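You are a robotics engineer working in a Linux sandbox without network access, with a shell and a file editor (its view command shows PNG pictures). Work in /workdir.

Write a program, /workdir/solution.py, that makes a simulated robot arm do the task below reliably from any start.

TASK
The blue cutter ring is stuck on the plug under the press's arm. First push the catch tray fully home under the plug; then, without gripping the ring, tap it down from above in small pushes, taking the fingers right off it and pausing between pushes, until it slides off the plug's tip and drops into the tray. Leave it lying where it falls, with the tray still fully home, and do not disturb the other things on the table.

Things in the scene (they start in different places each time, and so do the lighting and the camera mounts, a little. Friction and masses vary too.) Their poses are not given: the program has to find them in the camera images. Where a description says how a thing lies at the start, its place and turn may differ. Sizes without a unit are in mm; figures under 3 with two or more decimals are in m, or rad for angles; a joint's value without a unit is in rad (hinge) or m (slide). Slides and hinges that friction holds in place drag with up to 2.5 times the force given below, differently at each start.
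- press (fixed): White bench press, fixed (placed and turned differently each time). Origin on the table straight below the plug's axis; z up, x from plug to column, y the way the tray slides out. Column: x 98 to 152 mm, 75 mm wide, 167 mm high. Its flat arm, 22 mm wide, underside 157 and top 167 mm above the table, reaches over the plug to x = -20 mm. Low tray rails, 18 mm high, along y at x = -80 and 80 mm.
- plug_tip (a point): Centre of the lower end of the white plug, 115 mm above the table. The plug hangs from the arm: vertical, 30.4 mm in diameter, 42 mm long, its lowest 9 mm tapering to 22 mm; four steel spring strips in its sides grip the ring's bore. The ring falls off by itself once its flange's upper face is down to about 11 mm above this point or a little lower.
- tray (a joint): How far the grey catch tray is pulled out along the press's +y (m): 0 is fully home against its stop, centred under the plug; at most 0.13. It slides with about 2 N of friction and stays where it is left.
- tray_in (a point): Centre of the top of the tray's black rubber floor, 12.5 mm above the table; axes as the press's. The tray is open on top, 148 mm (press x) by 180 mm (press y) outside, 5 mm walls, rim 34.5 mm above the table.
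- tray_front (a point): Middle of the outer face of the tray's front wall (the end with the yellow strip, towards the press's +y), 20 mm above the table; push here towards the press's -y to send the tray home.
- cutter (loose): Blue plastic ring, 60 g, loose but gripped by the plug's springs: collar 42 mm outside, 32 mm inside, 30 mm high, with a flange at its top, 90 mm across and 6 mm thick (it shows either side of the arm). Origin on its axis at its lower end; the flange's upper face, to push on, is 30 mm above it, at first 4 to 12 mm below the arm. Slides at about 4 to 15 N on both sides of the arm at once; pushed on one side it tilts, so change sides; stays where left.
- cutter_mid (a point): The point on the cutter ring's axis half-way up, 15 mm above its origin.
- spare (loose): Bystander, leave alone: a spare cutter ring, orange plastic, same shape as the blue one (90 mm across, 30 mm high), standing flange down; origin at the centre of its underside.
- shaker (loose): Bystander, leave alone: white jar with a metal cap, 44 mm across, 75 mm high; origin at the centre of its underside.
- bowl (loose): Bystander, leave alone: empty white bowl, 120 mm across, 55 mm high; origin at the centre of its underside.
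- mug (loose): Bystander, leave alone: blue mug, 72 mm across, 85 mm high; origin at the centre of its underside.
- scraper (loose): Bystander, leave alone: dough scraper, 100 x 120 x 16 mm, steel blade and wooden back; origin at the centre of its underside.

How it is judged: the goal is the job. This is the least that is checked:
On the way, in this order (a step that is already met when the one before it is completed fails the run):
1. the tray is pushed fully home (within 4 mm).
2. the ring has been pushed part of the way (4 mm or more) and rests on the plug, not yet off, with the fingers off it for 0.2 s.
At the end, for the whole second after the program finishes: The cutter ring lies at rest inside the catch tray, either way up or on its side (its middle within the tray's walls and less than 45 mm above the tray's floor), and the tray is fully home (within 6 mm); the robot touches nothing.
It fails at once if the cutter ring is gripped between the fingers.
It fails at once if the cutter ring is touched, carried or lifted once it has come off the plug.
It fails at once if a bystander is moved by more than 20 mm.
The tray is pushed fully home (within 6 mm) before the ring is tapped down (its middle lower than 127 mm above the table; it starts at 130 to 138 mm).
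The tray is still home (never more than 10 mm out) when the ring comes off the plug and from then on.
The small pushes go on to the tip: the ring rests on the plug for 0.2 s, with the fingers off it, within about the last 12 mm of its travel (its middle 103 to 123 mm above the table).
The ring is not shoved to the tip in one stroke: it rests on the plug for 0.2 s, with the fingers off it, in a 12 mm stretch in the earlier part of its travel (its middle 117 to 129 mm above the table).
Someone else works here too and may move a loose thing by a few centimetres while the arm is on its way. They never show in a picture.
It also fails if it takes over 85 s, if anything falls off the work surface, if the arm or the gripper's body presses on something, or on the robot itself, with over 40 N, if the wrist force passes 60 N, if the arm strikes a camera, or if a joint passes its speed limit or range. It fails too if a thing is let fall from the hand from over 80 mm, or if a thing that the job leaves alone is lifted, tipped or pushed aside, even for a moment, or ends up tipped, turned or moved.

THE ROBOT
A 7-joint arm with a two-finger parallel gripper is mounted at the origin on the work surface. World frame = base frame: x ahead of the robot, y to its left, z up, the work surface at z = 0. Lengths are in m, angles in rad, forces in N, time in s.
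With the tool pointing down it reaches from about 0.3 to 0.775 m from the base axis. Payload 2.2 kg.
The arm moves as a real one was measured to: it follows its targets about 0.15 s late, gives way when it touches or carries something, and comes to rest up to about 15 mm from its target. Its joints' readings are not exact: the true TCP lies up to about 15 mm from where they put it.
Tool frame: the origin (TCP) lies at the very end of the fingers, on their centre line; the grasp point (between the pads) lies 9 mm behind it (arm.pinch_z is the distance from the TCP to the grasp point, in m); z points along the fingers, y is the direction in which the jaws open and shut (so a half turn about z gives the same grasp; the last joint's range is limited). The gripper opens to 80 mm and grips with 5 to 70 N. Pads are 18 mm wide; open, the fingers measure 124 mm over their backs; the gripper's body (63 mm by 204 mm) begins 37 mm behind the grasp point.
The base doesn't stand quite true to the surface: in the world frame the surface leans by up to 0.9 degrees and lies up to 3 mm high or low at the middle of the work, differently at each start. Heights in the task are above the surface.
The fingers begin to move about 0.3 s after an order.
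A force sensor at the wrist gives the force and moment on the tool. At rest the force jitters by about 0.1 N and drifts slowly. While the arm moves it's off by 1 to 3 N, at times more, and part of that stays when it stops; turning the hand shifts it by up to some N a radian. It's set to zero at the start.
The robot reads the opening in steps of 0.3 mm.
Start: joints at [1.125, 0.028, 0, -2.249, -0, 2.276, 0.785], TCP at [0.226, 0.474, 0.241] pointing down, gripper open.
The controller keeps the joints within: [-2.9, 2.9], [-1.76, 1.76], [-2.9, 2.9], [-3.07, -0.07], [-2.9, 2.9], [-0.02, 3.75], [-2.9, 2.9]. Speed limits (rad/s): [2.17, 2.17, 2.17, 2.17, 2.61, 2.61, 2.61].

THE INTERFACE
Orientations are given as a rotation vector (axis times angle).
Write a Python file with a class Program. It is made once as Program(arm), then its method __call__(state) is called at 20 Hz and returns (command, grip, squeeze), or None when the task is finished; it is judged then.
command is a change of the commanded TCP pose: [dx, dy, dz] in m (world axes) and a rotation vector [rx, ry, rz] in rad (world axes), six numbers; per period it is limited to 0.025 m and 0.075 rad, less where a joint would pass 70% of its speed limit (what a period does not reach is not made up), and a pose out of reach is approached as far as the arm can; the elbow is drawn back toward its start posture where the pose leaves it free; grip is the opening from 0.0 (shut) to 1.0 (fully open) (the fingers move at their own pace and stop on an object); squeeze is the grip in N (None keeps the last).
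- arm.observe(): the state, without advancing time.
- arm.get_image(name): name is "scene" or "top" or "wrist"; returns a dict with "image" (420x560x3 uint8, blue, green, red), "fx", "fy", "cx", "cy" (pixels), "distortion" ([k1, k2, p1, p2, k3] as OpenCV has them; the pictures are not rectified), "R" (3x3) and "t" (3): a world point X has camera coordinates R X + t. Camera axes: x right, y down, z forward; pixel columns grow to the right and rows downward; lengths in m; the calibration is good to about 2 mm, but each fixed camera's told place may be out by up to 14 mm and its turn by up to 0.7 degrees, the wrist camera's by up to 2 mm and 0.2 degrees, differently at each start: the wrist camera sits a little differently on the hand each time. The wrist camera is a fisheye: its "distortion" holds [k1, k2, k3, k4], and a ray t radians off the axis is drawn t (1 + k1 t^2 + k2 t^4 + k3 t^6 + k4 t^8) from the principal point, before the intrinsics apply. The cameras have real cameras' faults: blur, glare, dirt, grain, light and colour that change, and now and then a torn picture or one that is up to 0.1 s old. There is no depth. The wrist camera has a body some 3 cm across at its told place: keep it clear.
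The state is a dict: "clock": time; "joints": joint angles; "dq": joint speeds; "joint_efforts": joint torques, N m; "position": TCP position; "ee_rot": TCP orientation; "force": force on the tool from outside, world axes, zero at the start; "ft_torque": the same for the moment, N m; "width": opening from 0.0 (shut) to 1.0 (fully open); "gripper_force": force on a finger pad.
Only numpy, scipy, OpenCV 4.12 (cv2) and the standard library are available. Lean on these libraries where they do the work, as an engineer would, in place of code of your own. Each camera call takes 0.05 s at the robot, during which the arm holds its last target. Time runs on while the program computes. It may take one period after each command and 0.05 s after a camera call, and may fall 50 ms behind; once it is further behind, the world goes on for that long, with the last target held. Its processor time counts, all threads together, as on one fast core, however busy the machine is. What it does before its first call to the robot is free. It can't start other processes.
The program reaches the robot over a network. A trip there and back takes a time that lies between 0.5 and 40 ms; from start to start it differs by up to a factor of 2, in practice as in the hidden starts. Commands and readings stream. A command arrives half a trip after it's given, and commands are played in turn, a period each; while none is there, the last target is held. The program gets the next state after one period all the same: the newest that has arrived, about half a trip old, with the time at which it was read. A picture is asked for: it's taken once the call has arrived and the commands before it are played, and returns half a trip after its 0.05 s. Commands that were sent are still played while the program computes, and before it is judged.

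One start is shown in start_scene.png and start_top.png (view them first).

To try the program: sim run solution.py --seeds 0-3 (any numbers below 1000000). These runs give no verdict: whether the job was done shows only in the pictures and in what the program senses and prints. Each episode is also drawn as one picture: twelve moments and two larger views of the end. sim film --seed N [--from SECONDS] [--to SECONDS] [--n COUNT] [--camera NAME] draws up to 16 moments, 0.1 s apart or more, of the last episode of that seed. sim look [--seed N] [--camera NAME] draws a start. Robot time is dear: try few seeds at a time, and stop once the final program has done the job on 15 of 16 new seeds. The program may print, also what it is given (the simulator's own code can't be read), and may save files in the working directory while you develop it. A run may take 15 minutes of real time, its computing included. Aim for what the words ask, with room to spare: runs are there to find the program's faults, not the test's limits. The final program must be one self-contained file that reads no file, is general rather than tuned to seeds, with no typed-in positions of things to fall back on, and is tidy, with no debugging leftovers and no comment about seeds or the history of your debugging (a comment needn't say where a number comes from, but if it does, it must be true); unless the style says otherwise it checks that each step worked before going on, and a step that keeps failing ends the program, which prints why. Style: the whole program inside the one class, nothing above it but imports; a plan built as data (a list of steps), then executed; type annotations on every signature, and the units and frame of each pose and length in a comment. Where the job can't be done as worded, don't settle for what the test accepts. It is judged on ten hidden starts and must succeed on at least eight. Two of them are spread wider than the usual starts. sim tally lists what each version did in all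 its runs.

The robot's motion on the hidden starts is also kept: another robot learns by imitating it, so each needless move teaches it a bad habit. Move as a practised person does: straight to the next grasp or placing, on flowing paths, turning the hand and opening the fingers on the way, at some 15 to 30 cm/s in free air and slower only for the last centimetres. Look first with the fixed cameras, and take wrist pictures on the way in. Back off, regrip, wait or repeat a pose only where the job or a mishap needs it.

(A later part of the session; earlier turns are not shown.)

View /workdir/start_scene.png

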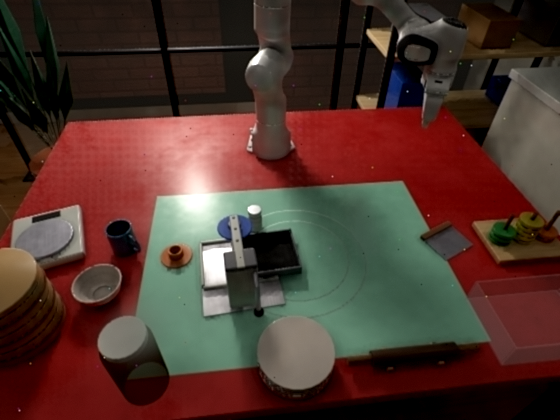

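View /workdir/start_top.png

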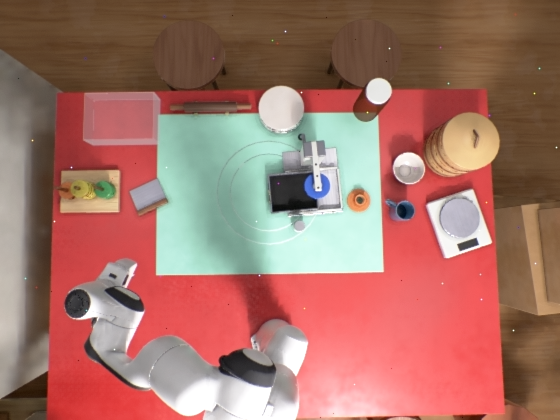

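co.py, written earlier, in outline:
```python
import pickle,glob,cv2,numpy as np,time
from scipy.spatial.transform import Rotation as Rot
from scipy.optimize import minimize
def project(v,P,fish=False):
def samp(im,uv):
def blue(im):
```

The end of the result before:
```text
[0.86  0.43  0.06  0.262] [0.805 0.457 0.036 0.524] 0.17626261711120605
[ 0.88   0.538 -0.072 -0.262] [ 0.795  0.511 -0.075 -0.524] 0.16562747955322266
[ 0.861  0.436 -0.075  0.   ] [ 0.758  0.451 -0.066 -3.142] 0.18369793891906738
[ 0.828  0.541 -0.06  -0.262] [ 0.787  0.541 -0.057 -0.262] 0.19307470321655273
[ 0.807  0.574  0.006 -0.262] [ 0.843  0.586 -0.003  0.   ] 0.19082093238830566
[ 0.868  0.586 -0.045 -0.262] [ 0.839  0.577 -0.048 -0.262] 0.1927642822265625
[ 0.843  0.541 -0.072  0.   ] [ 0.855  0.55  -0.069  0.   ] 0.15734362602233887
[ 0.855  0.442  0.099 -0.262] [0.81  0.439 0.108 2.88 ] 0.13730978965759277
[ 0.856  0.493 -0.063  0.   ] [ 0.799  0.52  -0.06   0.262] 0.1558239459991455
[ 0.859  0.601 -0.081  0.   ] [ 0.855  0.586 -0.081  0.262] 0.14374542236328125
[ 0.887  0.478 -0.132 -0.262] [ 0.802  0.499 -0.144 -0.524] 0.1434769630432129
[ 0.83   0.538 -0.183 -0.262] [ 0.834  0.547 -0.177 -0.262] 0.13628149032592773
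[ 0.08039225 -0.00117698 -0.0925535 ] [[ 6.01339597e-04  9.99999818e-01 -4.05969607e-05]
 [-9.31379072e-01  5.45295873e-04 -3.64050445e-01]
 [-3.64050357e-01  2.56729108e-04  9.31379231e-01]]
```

```bash
cd /workdir; cat > co2.py <<'E'
from co import *
def place(P,x,y,a):
    a=np.asarray(a)[...,None]; c,s=np.cos(a),np.sin(a)
    X=x+c*P[...,0]-s*P[...,1]; Y=y+s*P[...,0]+c*P[...,1]
    return np.stack([X,Y,P[...,2]+0*X],-1)
def seg(a,b,n=12): return np.linspace(a,b,n)
def yawtray(v,x,y):
    L=np.log(cv2.GaussianBlur(cv2.cvtColor(v['image'],cv2.COLOR_BGR2GRAY).astype(np.float32),(0,0),.7)+25)
    A=np.radians(np.arange(-180,180,1.))
    def val(P): return samp(L,project(v,place(P,x,y,A)))
    arm=seg([-.015,0,.167],[.145,0,.167],30)
    c=val(arm); sa=np.clip(c-val(arm+[0,.018,0]),-.3,.3).mean(-1)+np.clip(c-val(arm-[0,.018,0]),-.3,.3).mean(-1)
    S=np.arange(0,.135,.003); sc=[]
    for s in S:
        t=0
        for a,b,n in (([-.07,.09,.0345],[.07,.09,.0345],[0,1,0]),([-.074,-.05,.0345],[-.074,.085,.0345],[-1,0,0]),([.074,-.0,.0345],[.074,.085,.0345],[1,0,0])):
            P=seg(a,b)+[0,s,0]; n=np.array(n)
            t=t+np.clip(val(P+.005*n)-val(P-.008*n),-.8,.8).mean(-1)
        sc.append(t/3+sa)
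    sc=np.array(sc); i,j=np.unravel_index(sc.argmax(),sc.shape)
    return A[j],S[i],sc.max()
if __name__=='__main__':
  ims=[]
  for f in sorted(glob.glob('d/g_*')):
    d=pickle.load(open(f,'rb')); o=[]
    for n in ('top','scene'):
        _,x,y,_=coarse(d[n]); t=time.time();a,s,q=yawtray(d[n],x,y); o+=[np.degrees(a),s*1000,q]
    print(np.round(o,2),time.time()-t)
E
python3 co2.py
cat > ex1.py <<'E'
import numpy as np, pickle, time, os, sys
import cv2
from scipy.spatial.transform import Rotation as Rot
E
sed -n '/^def project/,/^if __name/p' co.py | head -n -1 >> ex1.py; sed -n '/^def place/,/^if __name/p' co2.py | head -n -1 >> ex1.py
cat >> ex1.py <<'E'
def down(a): return Rot.from_euler('z',a)*Rot.from_euler('x',np.pi)
class Program:
    def __init__(s, arm):
        s.arm=arm; s.g=s.run(); s.log=[]; s.pics=[]; s.grip=1.
        st=arm.observe(); s.p=st['position'].copy(); s.R=Rot.from_rotvec(st['ee_rot'])
    def go(s,p,R,T):
        p0,R0=s.p.copy(),s.R; w=(R*R0.inv()).as_rotvec(); n=int(T*20)
        for i in range(1,n+1):
            u=i/n; u=u*u*(3-2*u)
            q=p0+(p-p0)*u; Q=Rot.from_rotvec(w*u)*R0
            c=np.r_[q-s.p,(Q*s.R.inv()).as_rotvec()]; s.p,s.R=q,Q
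            yield c
    def wait(s,T):
        for i in range(int(T*20)): yield np.zeros(6)
    def pic(s,tag): s.pics.append((tag,s.arm.get_image('wrist'),s.st))
    def run(s):
        v=s.arm.get_image('top'); v2=s.arm.get_image('scene')
        _,x,y,_=coarse(v); a,t,_=yawtray(v,x,y); _,x2,y2,_=coarse(v2); x=(x+x2)/2;y=(y+y2)/2
        s.est=(x,y,a,t); s.fixed=(v,v2); print(s.est)
        W=lambda *p: place(np.array([p]),x,y,a)[0]
        s.grip=0
        yield from s.go(W(.02,t+.14,.15),down(a+np.pi/2),2.)
        s.pic('a0')
        yield from s.wait(.8); s.pic('a')
        yield from s.go(W(.02,t+.14,.08),down(a+np.pi/2),.8)
        yield from s.wait(.8); s.pic('b')
        yield from s.go(W(.0,.12,.22),down(a+np.pi/2),1.2)
        s.grip=.68
        yield from s.go(W(.0,0,.22),down(a),1.6)
        yield from s.wait(.8); s.pic('c')
        yield from s.go(W(.0,0,.19),down(a),.6)
        yield from s.wait(.8); s.pic('d')
        for d in ([.004,0,0],[.004,0,0],[-.004,0,0],[-.004,0,0],[0,.004,0],[0,.004,0],[0,-.004,0],[0,-.004,0],[0,0,.004],[0,0,.004],[0,0,-.004],[0,0,-.004]):
            yield from s.go(s.p+d,s.R,.2); yield from s.wait(.5)
        pickle.dump((s.est,s.fixed,s.pics,s.log),open('d/e1_%d.pkl'%(time.time()*1000),'wb'))
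    def __call__(s,st):
        s.st=st; s.log.append((st,s.p.copy(),s.R.as_rotvec()))
        c=next(s.g,None)
        return None if c is None else (c,s.grip,20)
E
sim run ex1.py --seeds 0-3
```

```text
[16.   84.    1.23 18.   87.    1.11] 0.17447757720947266
[-16.    33.     0.74 -15.    96.     0.97] 0.13272738456726074
[ 3.   96.    1.23  6.   96.    0.96] 0.1453254222869873
[-14.    72.     1.23 -17.    75.     1.  ] 0.14455246925354004
[-8.   57.    1.07 -4.   60.    1.13] 0.17681550979614258
[-14.   105.     1.17 -13.   108.     1.03] 0.14087533950805664
[-3.   90.    1.09 -1.   90.    1.19] 0.1444246768951416
[-10.    99.     1.29  -7.   108.     1.08] 0.13447785377502441
[10.   60.    1.15 12.   54.    0.99] 0.1260545253753662
[ 9.   54.    0.96 12.   54.    1.03] 0.14153313636779785
[-17.   111.     0.94 -19.   111.     1.02] 0.14386343955993652
[-11.    81.     1.07  -9.    81.     0.86] 0.12293529510498047
seed 0: ran (19.97 s, 0.27 s of it while the program computed)
  peaks (forces smoothed over 0.04 s; joint_speed as a share of its limit): {'wrist_N': 1.63, 'joint_speed': 0.48}
  printed:
    (np.float64(0.5245000000000002), np.float64(-0.07349999999999968), np.float64(-0.2792526803190927), np.float64(0.033))
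seed 1: ran (20.03 s, 0.35 s of it while the program computed)
  peaks (forces smoothed over 0.04 s; joint_speed as a share of its limit): {'wrist_N': 1.01, 'joint_speed': 0.46}
  printed:
    (np.float64(0.44350000000000017), np.float64(0.04800000000000043), np.float64(0.2792526803190927), np.float64(0.08700000000000001))
seed 2: ran (19.92 s, 0.24 s of it while the program computed)
  peaks (forces smoothed over 0.04 s; joint_speed as a share of its limit): {'wrist_N': 1.58, 'joint_speed': 0.48}
  printed:
    (np.float64(0.5410000000000003), np.float64(-0.05849999999999966), np.float64(-0.24434609527920614), np.float64(0.07200000000000001))
seed 3: ran (20.13 s, 0.35 s of it while the program computed)
  peaks (forces smoothed over 0.04 s; joint_speed as a share of its limit): {'wrist_N': 1.21, 'joint_speed': 0.46}
  printed:
    (np.float64(0.4450000000000002), np.float64(-0.07049999999999967), np.float64(0.05235987755982989), np.float64(0.096))
seed 0 drawn, picture: /workdir/pics/film_16_0.png
seed 1 drawn, picture: /workdir/pics/film_16_1.png
seed 2 drawn, picture: /workdir/pics/film_16_2.png
seed 3 drawn, picture: /workdir/pics/film_16_3.png
4 run
```

```bash
cd /workdir; cat > v1.py <<'E'
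import pickle,glob,cv2,numpy as np
import matplotlib
E
python3 v1.py; cat > v1.py <<'E'
import pickle,glob,cv2,numpy as np
from scipy.spatial.transform import Rotation as Rot
np.set_printoptions(precision=1,suppress=True,linewidth=150)
rows=[]
for f in sorted(glob.glob('d/e1_*')):
    est,fx,pics,log=pickle.load(open(f,'rb')); print(est)
    rows.append(np.hstack([p[1]['image'] for p in pics[1:]]))
cv2.imwrite('pics/m.png',np.vstack(rows))
for st,p,r in log[::3]:
    print('%.2f'%st['clock'],p*1000,(st['position']-p)*1000,np.degrees((Rot.from_rotvec(st['ee_rot'])*Rot.from_rotvec(r).inv()).as_rotvec()),st['force'])
E
python3 v1.py
```

View /workdir/pics/m.png

```text
(np.float64(0.5245000000000002), np.float64(-0.07349999999999968), np.float64(-0.2792526803190927), np.float64(0.033))
(np.float64(0.44350000000000017), np.float64(0.04800000000000043), np.float64(0.2792526803190927), np.float64(0.08700000000000001))
(np.float64(0.4450000000000002), np.float64(-0.07049999999999967), np.float64(0.05235987755982989), np.float64(0.096))
(np.float64(0.5410000000000003), np.float64(-0.05849999999999966), np.float64(-0.24434609527920614), np.float64(0.07200000000000001))
0.00 [226.3 473.6 239.7] [0. 0. 0.] [0. 0. 0.] [0. 0. 0.]
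0.54 [232.5 468.3 238.2] [-6.2  5.3  1.4] [-0.   0.  -0.2] [-0.  -0.1 -0. ]
0.69 [249.7 453.5 234.2] [-21.   18.5   5. ] [-0.1  0.  -0.9] [-0.9  1.1  0.2]
0.84 [276.1 430.9 228.1] [-31.1  28.2   6.8] [-0.6  0.3 -1.8] [-0.6  0.8  0.2]
0.99 [309.6 402.1 220.3] [-35.7  33.4   7.5] [-1.2  0.6 -2.4] [-0.2  1.1  0.9]
1.14 [348.3 368.8 211.3] [-40.2  37.2   8.8] [-1.2  0.7 -2.8] [-0.7 -0.2  0.9]
1.29 [390.2 332.8 201.5] [-44.9  37.9  11.9] [-1.   0.6 -3.1] [ 0.4 -1.2  0.3]
1.44 [433.5 295.6 191.5] [-48.   36.1  14.5] [-0.9  0.3 -3.1] [-0.   0.7 -0.7]
1.59 [476.  259.  181.6] [-51.3  32.   13.9] [-0.9 -0.  -3. ] [-0.   1.5 -0.2]
1.74 [516.  224.6 172.3] [-51.1  29.4  14.7] [-0.7 -0.2 -2.8] [-0.4 -0.7 -0.2]
1.89 [551.5 194.1 164. ] [-47.4  25.9  14.4] [-0.6 -0.2 -2.6] [ 0.1 -0.3  1.3]
2.04 [580.4 169.2 157.3] [-40.1  20.5  12. ] [-0.6 -0.5 -2.3] [ 0.2 -0.6  0.3]
2.19 [600.9 151.6 152.5] [-29.   12.5   8.4] [-0.7 -1.  -1.9] [ 0.4  0.4 -0.1]
2.34 [611.  143.  150.2] [-15.2   3.7   4. ] [-0.8 -1.5 -1.4] [ 0.6 -0.5 -0.1]
2.58 [611.7 142.4 150. ] [ 0.3 -4.  -1.7] [-0.7 -1.5 -0.8] [ 0.4 -0.3  0.1]
2.73 [611.7 142.4 150. ] [ 0.6 -0.9 -1.5] [-0.5 -1.4 -0.6] [ 0.2  0.3 -0. ]
2.88 [611.7 142.4 150. ] [ 0.4  0.5 -1.7] [-0.2 -1.4 -0.6] [-0.1  0.1 -0.1]
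3.02 [611.7 142.4 150. ] [ 0.6  0.3 -2. ] [ 0.  -1.3 -0.7] [ 0.  -0.3 -0.1]
3.17 [611.7 142.4 150. ] [ 0.7  0.8 -2.2] [ 0.3 -1.2 -0.7] [ 0.1 -0.2  0.1]
3.40 [611.7 142.4 149.2] [ 0.8  1.6 -1.7] [ 0.6 -1.1 -0.6] [ 0.1 -0.1  0. ]
3.55 [611.7 142.4 139.1] [0.8 1.5 8.3] [ 0.6 -1.1 -0.6] [ 0.2 -0.2  0.2]
3.70 [611.7 142.4 121.5] [-0.6  1.6 21.6] [ 0.6 -0.7 -0.5] [ 0.2 -0.4  1.2]
3.85 [611.7 142.4 102.1] [-5.   0.5 25. ] [ 0.4  0.6 -0.5] [-0.6 -0.1  1.4]
4.00 [611.7 142.4  86.5] [-6.5 -0.2 19.4] [ 0.2  1.1 -0.5] [ 0.5  0.7 -0.2]
4.15 [611.7 142.4  80. ] [-7.  -0.4  7.2] [ 0.1  1.  -0.5] [-0.7  0.  -0.4]
4.30 [611.7 142.4  80. ] [-6.2 -0.3 -1.7] [ 0.1  0.9 -0.4] [ 0.2 -0.  -0.8]
4.45 [611.7 142.4  80. ] [-4.3  0.1 -0.9] [ 0.2  0.7 -0.3] [0.2 0.3 0.3]
4.60 [611.7 142.4  80. ] [-3.5  0.2 -0.4] [ 0.3  0.7 -0.2] [ 0.  -0.   0.2]
4.75 [611.7 142.4  80. ] [-3.6  0.2 -0.6] [ 0.3  0.7 -0. ] [0.1 0.  0.1]
4.90 [611.7 142.4  80. ] [-3.6  0.2 -0.8] [0.3 0.7 0.1] [ 0. -0.  0.]
5.13 [610.9 140.7  82.8] [-2.9  1.8 -3.7] [0.3 0.8 0.3] [ 0.  -0.1 -0. ]
5.28 [607.  132.9  95.7] [  1.6   8.7 -16.2] [0.3 0.7 0.3] [-0.1  0.3 -0.2]
5.43 [600.9 120.5 116.3] [ 11.6  16.  -30.2] [0.3 0.1 0.1] [-0.2  0.8 -0.7]
5.58 [593.5 105.4 141.3] [ 21.9  20.  -36.9] [ 0.3 -0.9 -0.6] [-0.6  1.2 -0.2]
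5.73 [585.7  89.7 167.3] [ 24.2  20.7 -36.6] [ 0.4 -1.  -1.1] [ 0.8 -0.7 -0.1]
5.88 [578.6  75.3 191.2] [ 22.5  19.1 -31.4] [ 0.5 -0.9 -1.2] [ 0.6 -1.5  0.3]
6.03 [573.1  64.2 209.6] [ 18.7  15.4 -23.7] [ 0.7 -0.9 -1.2] [-0.9  0.3  1.3]
6.18 [570.2  58.4 219.3] [ 13.8   9.6 -13.1] [ 0.7 -0.8 -1.2] [-0.3  0.2  0.5]
6.33 [569.7  56.6 220. ] [ 9.   4.8 -2.2] [ 0.8 -0.8 -0.2] [-0.2 -0.2  0.6]
6.48 [568.1  50.3 220. ] [ 8.   9.6 -1. ] [ 0.7 -0.8  4.6] [0.2 0.6 0.3]
6.63 [565.5  39.7 220. ] [ 9.  14.8 -3.3] [ 0.7 -0.5 10.6] [-0.6 -0.1 -0.2]
6.78 [562.1  26.1 220. ] [11.3 16.9 -4.4] [ 0.5 -0.4 14.6] [ 0.7  0.5 -0.5]
6.93 [558.2  10.6 220. ] [12.2 18.3 -4.3] [ 0.4 -0.2 17.2] [0.4 0.2 0.9]
7.08 [554.2  -5.7 220. ] [11.9 18.7 -3.8] [ 0.3 -0.  18.5] [0.1 0.4 0.5]
7.23 [550.2 -21.7 220. ] [11.  17.8 -3.4] [ 0.2  0.1 18.6] [-0.1  0.   0.6]
7.38 [546.6 -36.1 220. ] [ 9.8 15.7 -3.2] [ 0.2  0.3 17.4] [-0.8 -0.  -0.1]
7.53 [543.7 -47.8 220. ] [ 8.5 12.7 -3.1] [ 0.2  0.4 14.9] [ 0.2 -0.3  0.3]
7.68 [541.7 -55.6 220. ] [ 6.9  8.6 -2.9] [ 0.2  0.5 11.2] [ 0.1 -1.   0.3]
7.83 [541.  -58.5 220. ] [ 5.2  3.3 -2.9] [0.2 0.6 6.2] [-0.6 -1.5 -0.1]
7.98 [541.  -58.5 220. ] [ 4.  -0.4 -2.8] [0.2 0.6 2.4] [-0.4 -0.3  0.3]
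8.13 [541.  -58.5 220. ] [ 3.8 -0.7 -2.8] [0.2 0.6 1.4] [-0.2 -0.1  0.2]
8.28 [541.  -58.5 220. ] [ 3.8 -0.2 -2.9] [0.3 0.6 1.2] [-0.2 -0.   0. ]
8.43 [541.  -58.5 220. ] [ 3.8 -0.2 -3. ] [0.3 0.6 1.1] [-0.1 -0.2  0. ]
8.58 [541.  -58.5 220. ] [ 3.8 -0.2 -3. ] [0.4 0.6 1. ] [-0.1 -0.2 -0.2]
8.82 [541.  -58.5 217.8] [ 3.8  0.1 -0.8] [0.5 0.6 1. ] [-0.  -0.2 -0.1]
8.97 [541.  -58.5 208.7] [3.1 0.2 7.5] [0.5 0.7 1. ] [ 0.  -0.2  0.1]
9.12 [541.  -58.5 197.8] [-0.4  0.6 13.6] [0.6 1.  1. ] [-0.1 -0.3  0.7]
9.27 [541.  -58.5 190.6] [-2.7  0.7 11.1] [0.6 1.  1. ] [-0.1 -0.3 -0.3]
9.42 [541.  -58.5 190. ] [-2.5  0.6  1.9] [0.5 1.  1. ] [-0.4 -0.  -0.4]
9.57 [541.  -58.5 190. ] [-1.8  0.6 -1. ] [0.5 1.  1. ] [-0.2 -0.2 -0.1]
9.72 [541.  -58.5 190. ] [-1.5  0.6 -1. ] [0.5 0.9 1. ] [-0.1 -0.2  0.3]
9.87 [541.  -58.5 190. ] [-1.5  0.7 -1. ] [0.6 0.9 1. ] [-0.2 -0.1  0.2]
10.02 [541.  -58.5 190. ] [-1.5  0.8 -1.1] [0.6 0.9 1. ] [-0.3 -0.2  0.1]
10.24 [541.6 -58.5 190. ] [-2.1  0.9 -1.1] [0.7 0.9 1. ] [-0.2 -0.2  0.1]
10.39 [545.  -58.5 190. ] [-5.3  1.  -1.1] [0.7 0.8 1. ] [-0.3 -0.2  0. ]
10.54 [545.  -58.5 190. ] [-4.5  1.3 -0.7] [0.7 0.7 1. ] [-0.2 -0.1 -0.1]
10.69 [545.  -58.5 190. ] [-4.2  1.4 -0.4] [0.7 0.6 1. ] [-0.  -0.1  0.2]
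10.84 [545.  -58.5 190. ] [-4.2  1.3 -0.4] [0.7 0.6 1. ] [-0.2 -0.3 -0. ]
10.99 [547.  -58.5 190. ] [-6.2  1.3 -0.5] [0.7 0.6 1. ] [-0.  -0.3  0. ]
11.14 [549.  -58.5 190. ] [-7.5  1.4  0.1] [0.7 0.6 1. ] [-0.5 -0.1 -0.3]
11.29 [549.  -58.5 190. ] [-5.3  1.6  1.3] [0.7 0.3 1. ] [-0.2  0.   0.3]
11.44 [549.  -58.5 190. ] [-4.9  1.5  0.8] [0.7 0.4 1. ] [-0.2 -0.3  0.1]
11.59 [549.  -58.5 190. ] [-5.   1.4  0.5] [0.7 0.4 1. ] [-0.2 -0.2  0. ]
11.74 [545.6 -58.5 190. ] [-1.5  1.4  0.6] [0.7 0.4 1. ] [-0.3 -0.2  0.1]
11.89 [545.  -58.5 190. ] [-0.9  1.1  0.5] [0.7 0.4 1. ] [-0.2 -0.3  0. ]
12.04 [545.  -58.5 190. ] [-1.   0.8  0.5] [0.7 0.4 1. ] [-0.2 -0.3  0. ]
12.19 [545.  -58.5 190. ] [-1.   0.9  0.5] [0.7 0.4 1. ] [-0.1 -0.1  0.1]
12.34 [544.4 -58.5 190. ] [-0.3  1.   0.5] [0.7 0.4 1. ] [-0.1 -0.2  0. ]
12.49 [541.  -58.5 190. ] [3.  0.9 0.5] [0.7 0.4 1. ] [ 0.  -0.4  0.1]
12.64 [541.  -58.5 190. ] [ 1.9  0.6 -0.5] [0.7 0.6 1. ] [-0.4 -0.3  0.2]
12.79 [541.  -58.5 190. ] [ 1.4  0.5 -1. ] [0.7 0.6 1. ] [-0.1 -0.2  0.1]
12.94 [541.  -58.5 190. ] [ 1.4  0.7 -1. ] [0.7 0.6 1. ] [-0.2 -0.3  0.2]
13.09 [541.  -56.5 190. ] [ 1.4 -1.3 -1. ] [0.7 0.6 1. ] [-0.2 -0.2  0.1]
13.24 [541.  -54.5 190. ] [ 1.5 -2.2 -1.1] [0.7 0.6 1. ] [-0.2 -0.4 -0. ]
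13.39 [541.  -54.5 190. ] [ 1.8  0.9 -1.1] [0.7 0.6 1. ] [ 0.1  0.1 -0.1]
13.54 [541.  -54.5 190. ] [ 1.8  1.  -1.1] [0.7 0.6 1. ] [-0.3 -0.2  0. ]
13.69 [541.  -54.5 190. ] [ 1.7  0.5 -1.1] [0.7 0.6 0.9] [-0.1 -0.3 -0. ]
13.84 [541.  -51.1 190. ] [ 1.7 -2.7 -1.1] [0.7 0.6 0.9] [-0.1 -0.4 -0. ]
13.99 [541.  -50.5 190. ] [ 1.8 -1.  -1.2] [0.7 0.7 1. ] [-0.3 -0.2  0. ]
14.14 [541.  -50.5 190. ] [ 1.9  1.1 -1.3] [0.7 0.7 1. ] [-0.   0.1  0.1]
14.29 [541.  -50.5 190. ] [ 1.9  0.9 -1.3] [0.7 0.7 1. ] [-0.1 -0.2 -0.1]
14.44 [541.  -51.1 190. ] [ 1.9  1.3 -1.3] [0.7 0.7 0.9] [-0.  -0.1  0. ]
14.59 [541.  -54.5 190. ] [ 1.9  4.4 -1.3] [0.7 0.7 0.9] [-0.2  0.4  0.2]
14.74 [541.  -54.5 190. ] [ 1.6  1.4 -1.3] [0.6 0.7 0.7] [-0.2 -0.3  0.2]
14.89 [541.  -54.5 190. ] [ 1.4  0.1 -1.3] [0.6 0.7 0.6] [-0.3 -0.1 -0. ]
15.04 [541.  -54.5 190. ] [ 1.5  0.5 -1.3] [0.6 0.7 0.6] [-0.3 -0.1  0.1]
15.19 [541.  -56.5 190. ] [ 1.5  2.6 -1.3] [0.6 0.7 0.6] [-0.3 -0.1 -0. ]
15.34 [541.  -58.5 190. ] [ 1.4  3.8 -1.3] [0.6 0.7 0.5] [-0.2  0.4  0.2]
15.49 [541.  -58.5 190. ] [ 1.1  0.8 -1.4] [0.6 0.7 0.3] [-0.4 -0.3  0.4]
15.64 [541.  -58.5 190. ] [ 1.1  0.4 -1.4] [0.6 0.7 0.2] [-0.3 -0.   0.3]
15.79 [541.  -58.5 190. ] [ 1.1  0.7 -1.4] [0.6 0.7 0.3] [-0.3 -0.   0.2]
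15.94 [541.  -58.5 193.4] [ 1.1  0.7 -4.7] [0.6 0.7 0.3] [-0.3  0.   0.1]
16.09 [541.  -58.5 194. ] [ 1.2  0.8 -5. ] [0.6 0.7 0.3] [-0.3  0.2 -0. ]
16.24 [541.  -58.5 194. ] [ 1.6  0.8 -3.5] [0.5 0.5 0.3] [ 0.1 -0.3  0.1]
16.39 [541.  -58.5 194. ] [ 1.7  0.8 -3.2] [0.5 0.5 0.3] [-0.1 -0.2 -0. ]
16.54 [541.  -58.5 194.6] [ 1.7  0.8 -3.8] [0.5 0.5 0.3] [-0.1 -0.2 -0.1]
16.69 [541.  -58.5 198. ] [ 1.7  0.8 -7. ] [0.5 0.5 0.3] [-0.2 -0.2 -0.3]
16.84 [541.  -58.5 198. ] [ 2.3  0.8 -4.9] [0.5 0.2 0.3] [-0.3 -0.3 -0. ]
16.99 [541.  -58.5 198. ] [ 2.7  0.8 -3.1] [0.5 0.  0.3] [-0.1 -0.2  0.1]
17.14 [541.  -58.5 198. ] [ 2.7  0.8 -3. ] [0.5 0.  0.3] [-0.1 -0.1 -0.2]
17.29 [541.  -58.5 196. ] [ 2.7  0.8 -1.1] [0.5 0.  0.3] [-0.2 -0.1 -0.2]
17.44 [541.  -58.5 194. ] [2.7 0.8 0.9] [0.5 0.  0.3] [-0.2 -0.2 -0.2]
17.59 [541.  -58.5 194. ] [ 1.7  0.8 -0. ] [0.5 0.2 0.3] [ 0.1 -0.2 -0.1]
17.74 [541.  -58.5 194. ] [ 1.5  0.8 -0.2] [0.5 0.2 0.3] [-0.1 -0.3 -0.1]
17.89 [541.  -58.5 194. ] [ 1.5  0.9 -0.2] [0.5 0.2 0.3] [-0.1 -0.1 -0.1]
18.04 [541.  -58.5 190.6] [1.5 0.8 3.1] [0.5 0.2 0.3] [-0.2 -0.3  0. ]
18.19 [541.  -58.5 190. ] [0.3 0.9 2.6] [0.6 0.4 0.3] [ 0.2 -0.3  0.1]
18.34 [541.  -58.5 190. ] [-0.6  1.   1.1] [0.6 0.5 0.3] [ 0.1 -0.1 -0. ]
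18.49 [541.  -58.5 190. ] [-0.7  1.   1. ] [0.6 0.5 0.3] [-0.2 -0.   0.1]
Traceback (most recent call last):
  File "/workdir/v1.py", line 2, in <module>
    import matplotlib
ModuleNotFoundError: No module named 'matplotlib'
```

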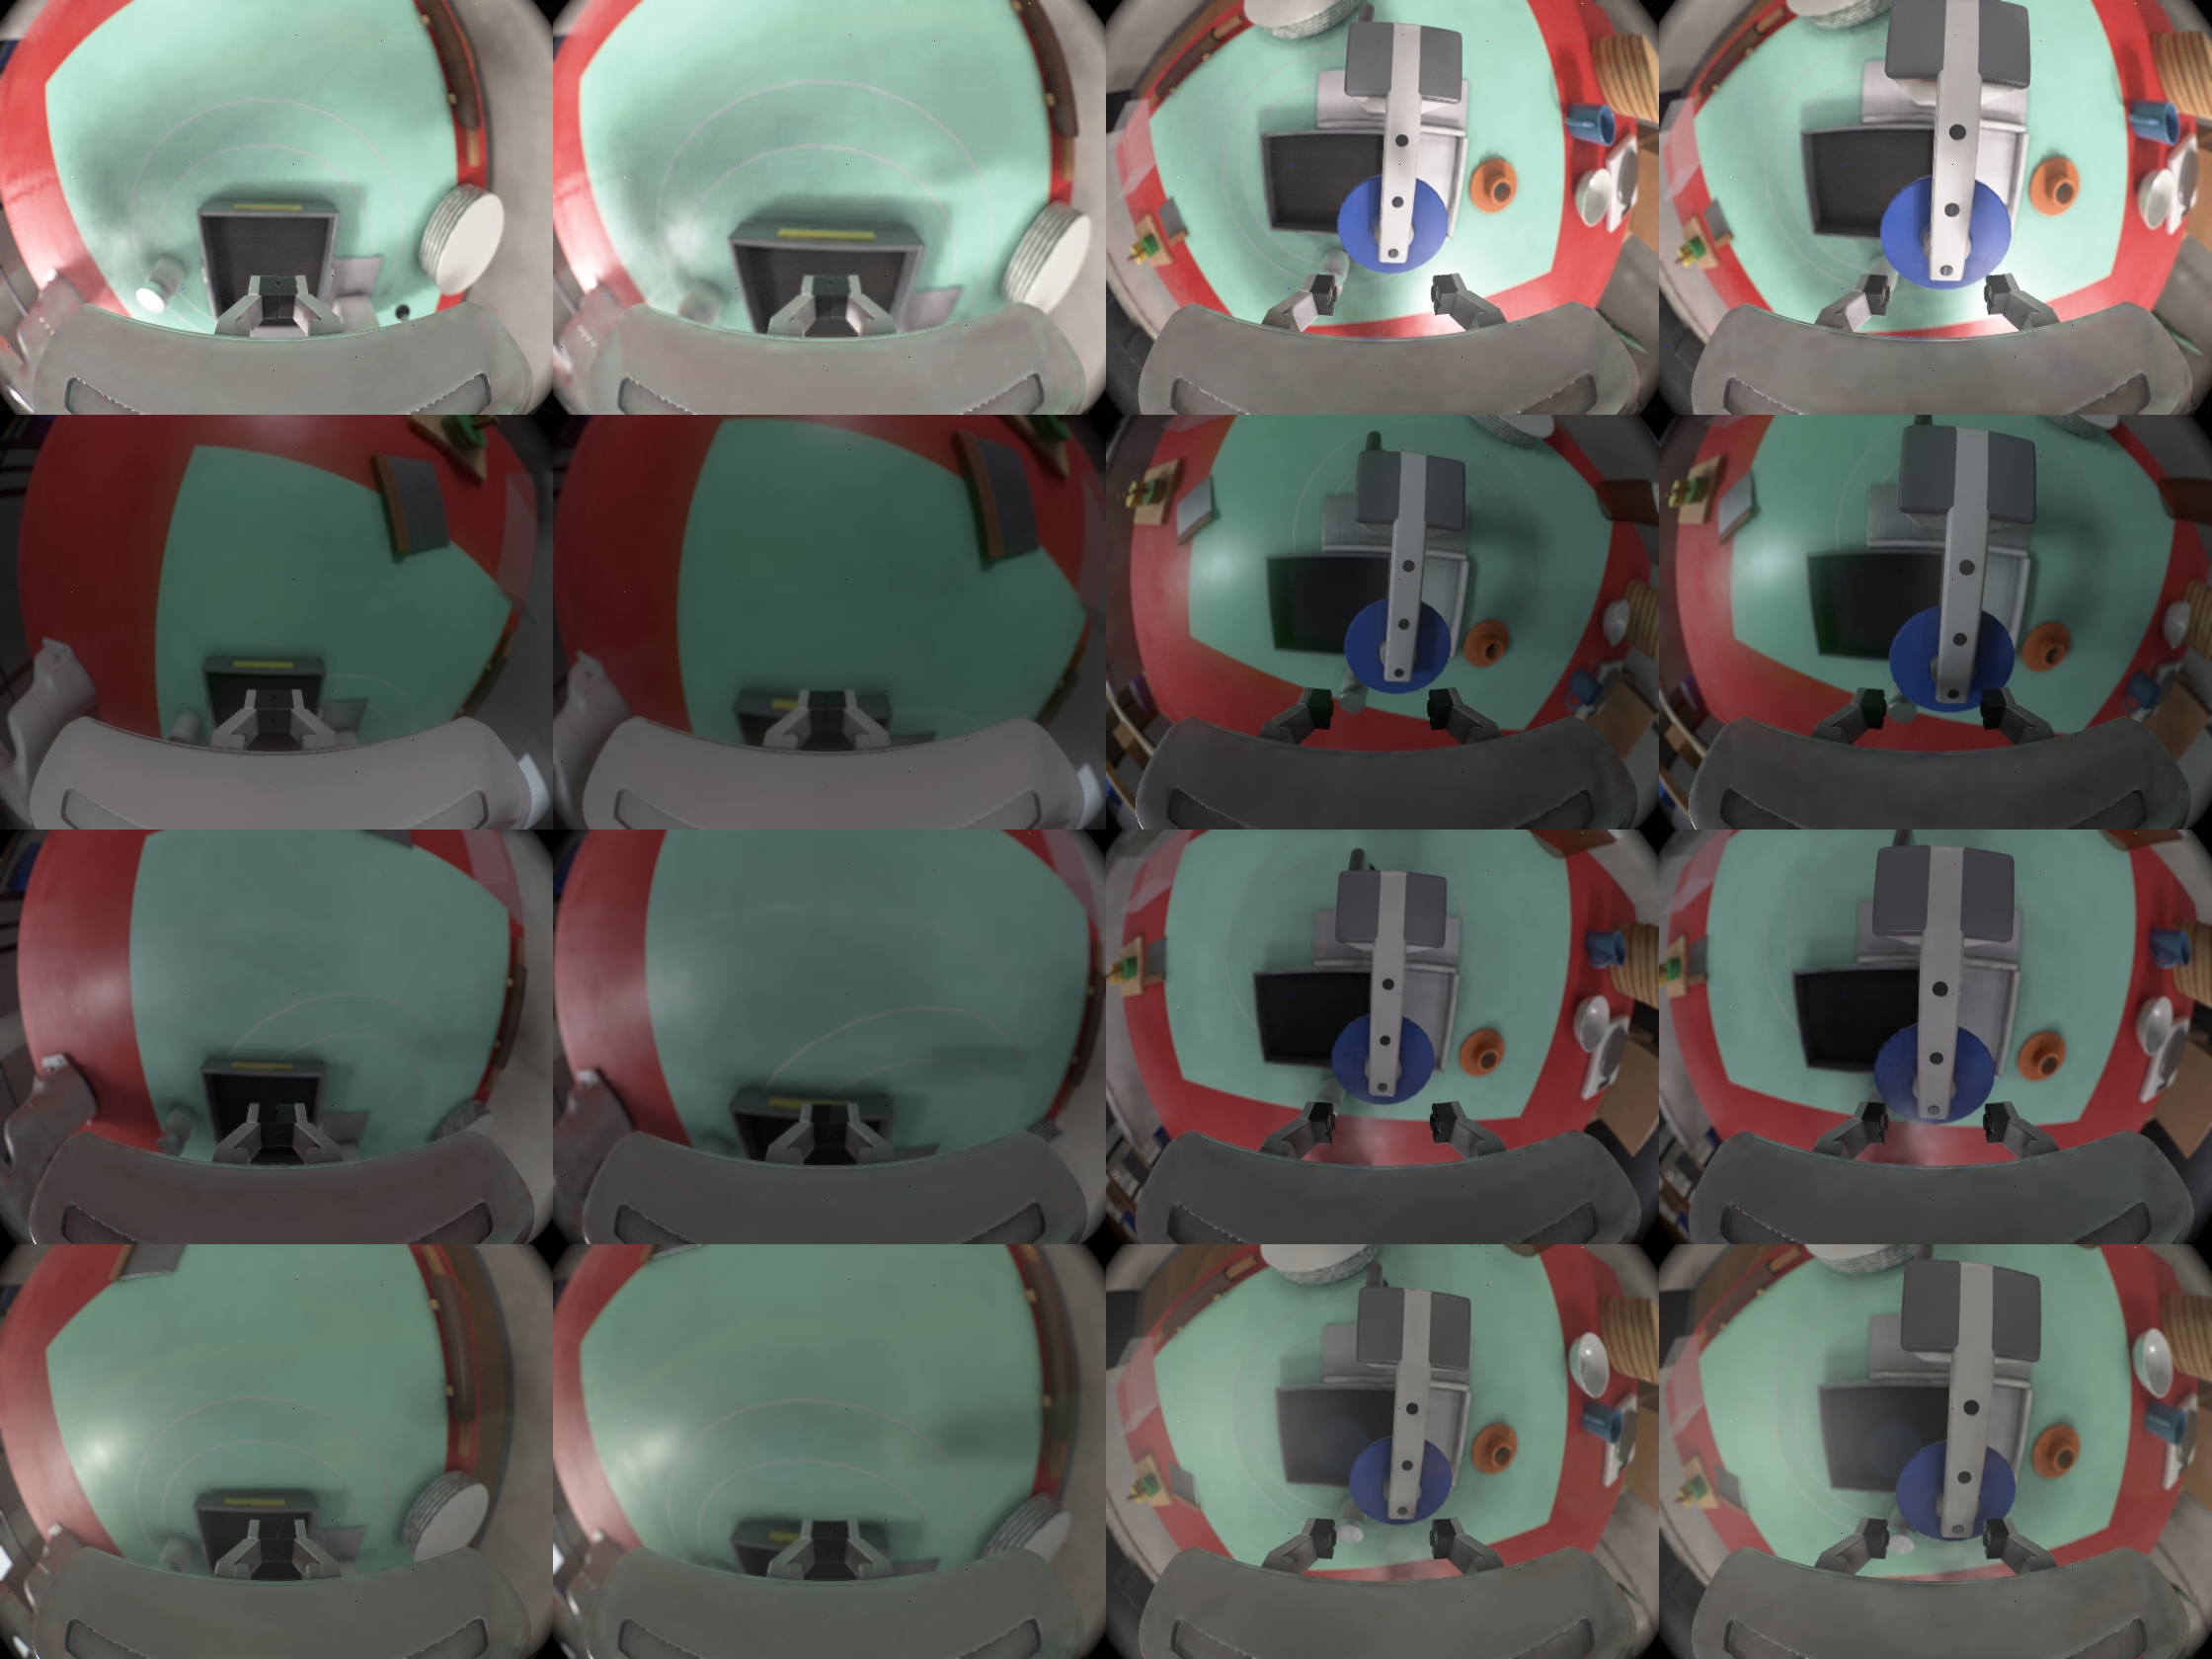

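```bash
cd /workdir; cat > fit.py <<'E'
from co2 import *
from scipy.optimize import differential_evolution
np.set_printoptions(precision=2,suppress=True,linewidth=150)
def feats(v):
    b,g,r=cv2.split(cv2.GaussianBlur(v['image'],(0,0),.9).astype(np.float32))
    m=(b+g+r)/3+15
    return cv2.merge([np.log(m),(b-np.maximum(g,r))/m,(np.minimum(r,g)-b)/m])
def edge(a,b,n,w,k=8,ds=(1.5,)):
    P=np.linspace(a,b,k); n=np.array(n,float)
    return [(p-d*n,p+d*n,w) for p in P for d in ds]
def pack(E): return np.array([[e[0],e[1]] for e in E])/1000, np.array([e[2] for e in E],np.float32)
def trayE(strip=None):
    E=[];D=(-3,0,0)
    for s in (-1,1):
        E+=edge((74*s,-3,34.5),(74*s,-45,34.5),(s,0,0),D,8,(2,))
        E+=edge((69*s,-8,34.5),(69*s,-45,34.5),(s,0,0),D,8,(2,8))
    E+=edge((-62,-5,34.5),(62,-5,34.5),(0,1,0),D,12,(2.5,))
    if strip:
        h,z0,z1=strip;Y=(0,0,4)
        for s in (-1,1): E+=edge((h*s,0,z0+3),(h*s,0,z1-3),(s,0,0),Y,4,(2,6))
        E+=edge((-h+4,0,z1),(h-4,0,z1),(0,0,1),Y,8,(4,))+edge((-h+4,0,z0),(h-4,0,z0),(0,0,-1),Y,8,(4,))
    return pack(E)
def ringE():
    E=[];B=(0,2,0)
    for a in np.radians(np.linspace(28,332,32)):
        n=np.array([np.cos(a),np.sin(a),0]); p=45*n+[0,0,157-(6 if np.cos(a)>.56 else 0)]
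        E+=[(p-d*n,p+d*n,B) for d in (1,5)]
    nr=len(E)
    for s in (-1,1):
        E+=edge((-17,11*s,167),(20,11*s,167),(0,s,0),(1,-1,0),6,(1,))
        E+=edge((25,11*s,167),(145,11*s,167),(0,s,0),(2,0,0),10,(1,4))
    E+=edge((-20,-8,167),(-20,8,167),(-1,0,0),(1,-1,0),8,(1,))
    P,W=pack(E); M=np.zeros_like(P); M[:nr,:,2]=-1
    return P,W,M
def fit(v,P,W,M,x0,span,it=40):
    F=feats(v)
    def cost(q):
        Q=P+M*q[4][:,None,None,None] if M is not None else P[None]
        X=place(Q.reshape(len(Q),-1,3),q[0][:,None],q[1][:,None],q[3]); X[...,2]+=q[2][:,None]
        f=samp(F,project(v,X,True)).reshape(len(X),-1,2,3)
        return -np.tanh(((f[:,:,0]-f[:,:,1])*W).sum(-1)).mean(-1)
    r=differential_evolution(cost,list(zip(x0-span,x0+span)),vectorized=True,updating='deferred',popsize=12,maxiter=it,tol=0,polish=False,recombination=.9,mutation=(.4,.8))
    return r.x,-r.fun
def draw(v,P,q,M=None,box=(170,60,390,330),k=3):
    im=v['image']; im=np.clip(im*(130/im.mean()),0,255).astype(np.uint8); im=cv2.resize(im,None,fx=k,fy=k,interpolation=cv2.INTER_CUBIC)
    Q=(P+(M*q[4] if M is not None else 0)).mean(1); X=place(Q,q[0],q[1],q[3])+[0,0,q[2]]
    for u in project(v,X,True): cv2.circle(im,tuple(np.round((u+.5)*k-.5).astype(int)),1,(0,0,255),-1)
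    return im[box[1]*k:box[3]*k,box[0]*k:box[2]*k]
if __name__=='__main__':
  rows=[];r2=[]
  for i,f in enumerate(sorted(glob.glob('d/e1_*'))):
    (x,y,a,t),fx,pics,log=pickle.load(open(f,'rb'));t=.096 if i==0 else t
    P,W,M=ringE()
    for tag,v,st in pics[3:]:
        t0=time.time();q,s=fit(v,P,W,M,np.array([x,y,0,a,.008]),np.array([.035,.035,.02,.12,.006]))
        print(tag,q*1000,s,time.time()-t0)
    rows.append(draw(v,P,q,M,(190,0,390,320)))
    P,W=trayE(); c=place(np.array([[0,.09+t,0]]),x,y,a)[0]
    for tag,v,st in pics[:2]:
        t0=time.time();q,s=fit(v,P,W,None,np.array([*c,a]),np.array([.035,.035,.02,.12]))
        print(tag,q*1000,s,time.time()-t0)
    r2.append(draw(v,P,q,None,(170,170,370,320)))
    if i==0:
        v=pics[2][1]; q,s=fit(v,P,W,None,np.array([*c,a]),np.array([.035,.035,.02,.12]));print(q*1000)
        G=np.stack(np.meshgrid(np.arange(-90,90,.1),[0],np.arange(45,-5,-.1),indexing='ij'),-1)[:,0].transpose(1,0,2)/1000
        o=samp(v['image'],project(v,place(G,q[0],q[1],q[3])+[0,0,q[2]],True)); cv2.imwrite('pics/o.png',o)
  cv2.imwrite('pics/m.png',np.vstack([np.hstack(rows),np.hstack(r2)]))
E
python3 fit.py
```

View /workdir/pics/m.png

View /workdir/pics/o.png

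```text
c [ 528.99  -81.03    5.97 -322.77    7.56] 0.539484441280365 0.11907410621643066
d [ 530.48  -80.96    7.57 -321.96    7.87] 0.531463086605072 0.097930908203125
a0 [ 581.61   89.35   -2.88 -317.9 ] 0.8400556445121765 0.08771800994873047
a [ 581.33   89.65   -1.19 -310.2 ] 0.869745671749115 0.05753755569458008
[ 578.07   88.38   -2.65 -298.35]
c [442.97  35.5    2.69 260.4    5.33] 0.6145949363708496 0.11593365669250488
d [443.15  35.72   2.87 261.77   5.53] 0.6041832566261292 0.11237144470214844
a0 [395.2  208.08   2.62 258.92] 0.8624036312103271 0.05754351615905762
a [395.4  208.     3.17 266.08] 0.8640841841697693 0.0585780143737793
c [436.78 -70.99  -0.46  39.46   9.72] 0.5649847984313965 0.12290382385253906
d [437.06 -70.63  -0.36  40.84   8.69] 0.5425273776054382 0.11936831474304199
a0 [429.5  115.15 -10.02  16.74] 0.8624974489212036 0.0687408447265625
a [429.33 114.11 -10.69   8.07] 0.8591750264167786 0.06453633308410645
c [ 528.98  -70.54    2.7  -259.05   11.14] 0.4929921329021454 0.11773371696472168
d [ 528.79  -70.21    1.75 -257.45    9.97] 0.4548785090446472 0.10561442375183105
a0 [ 569.33   85.01   -1.64 -265.87] 0.7210414409637451 0.0597684383392334
a [ 552.95   74.66  -19.97 -311.39] 0.5774158239364624 0.06029343605041504
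```

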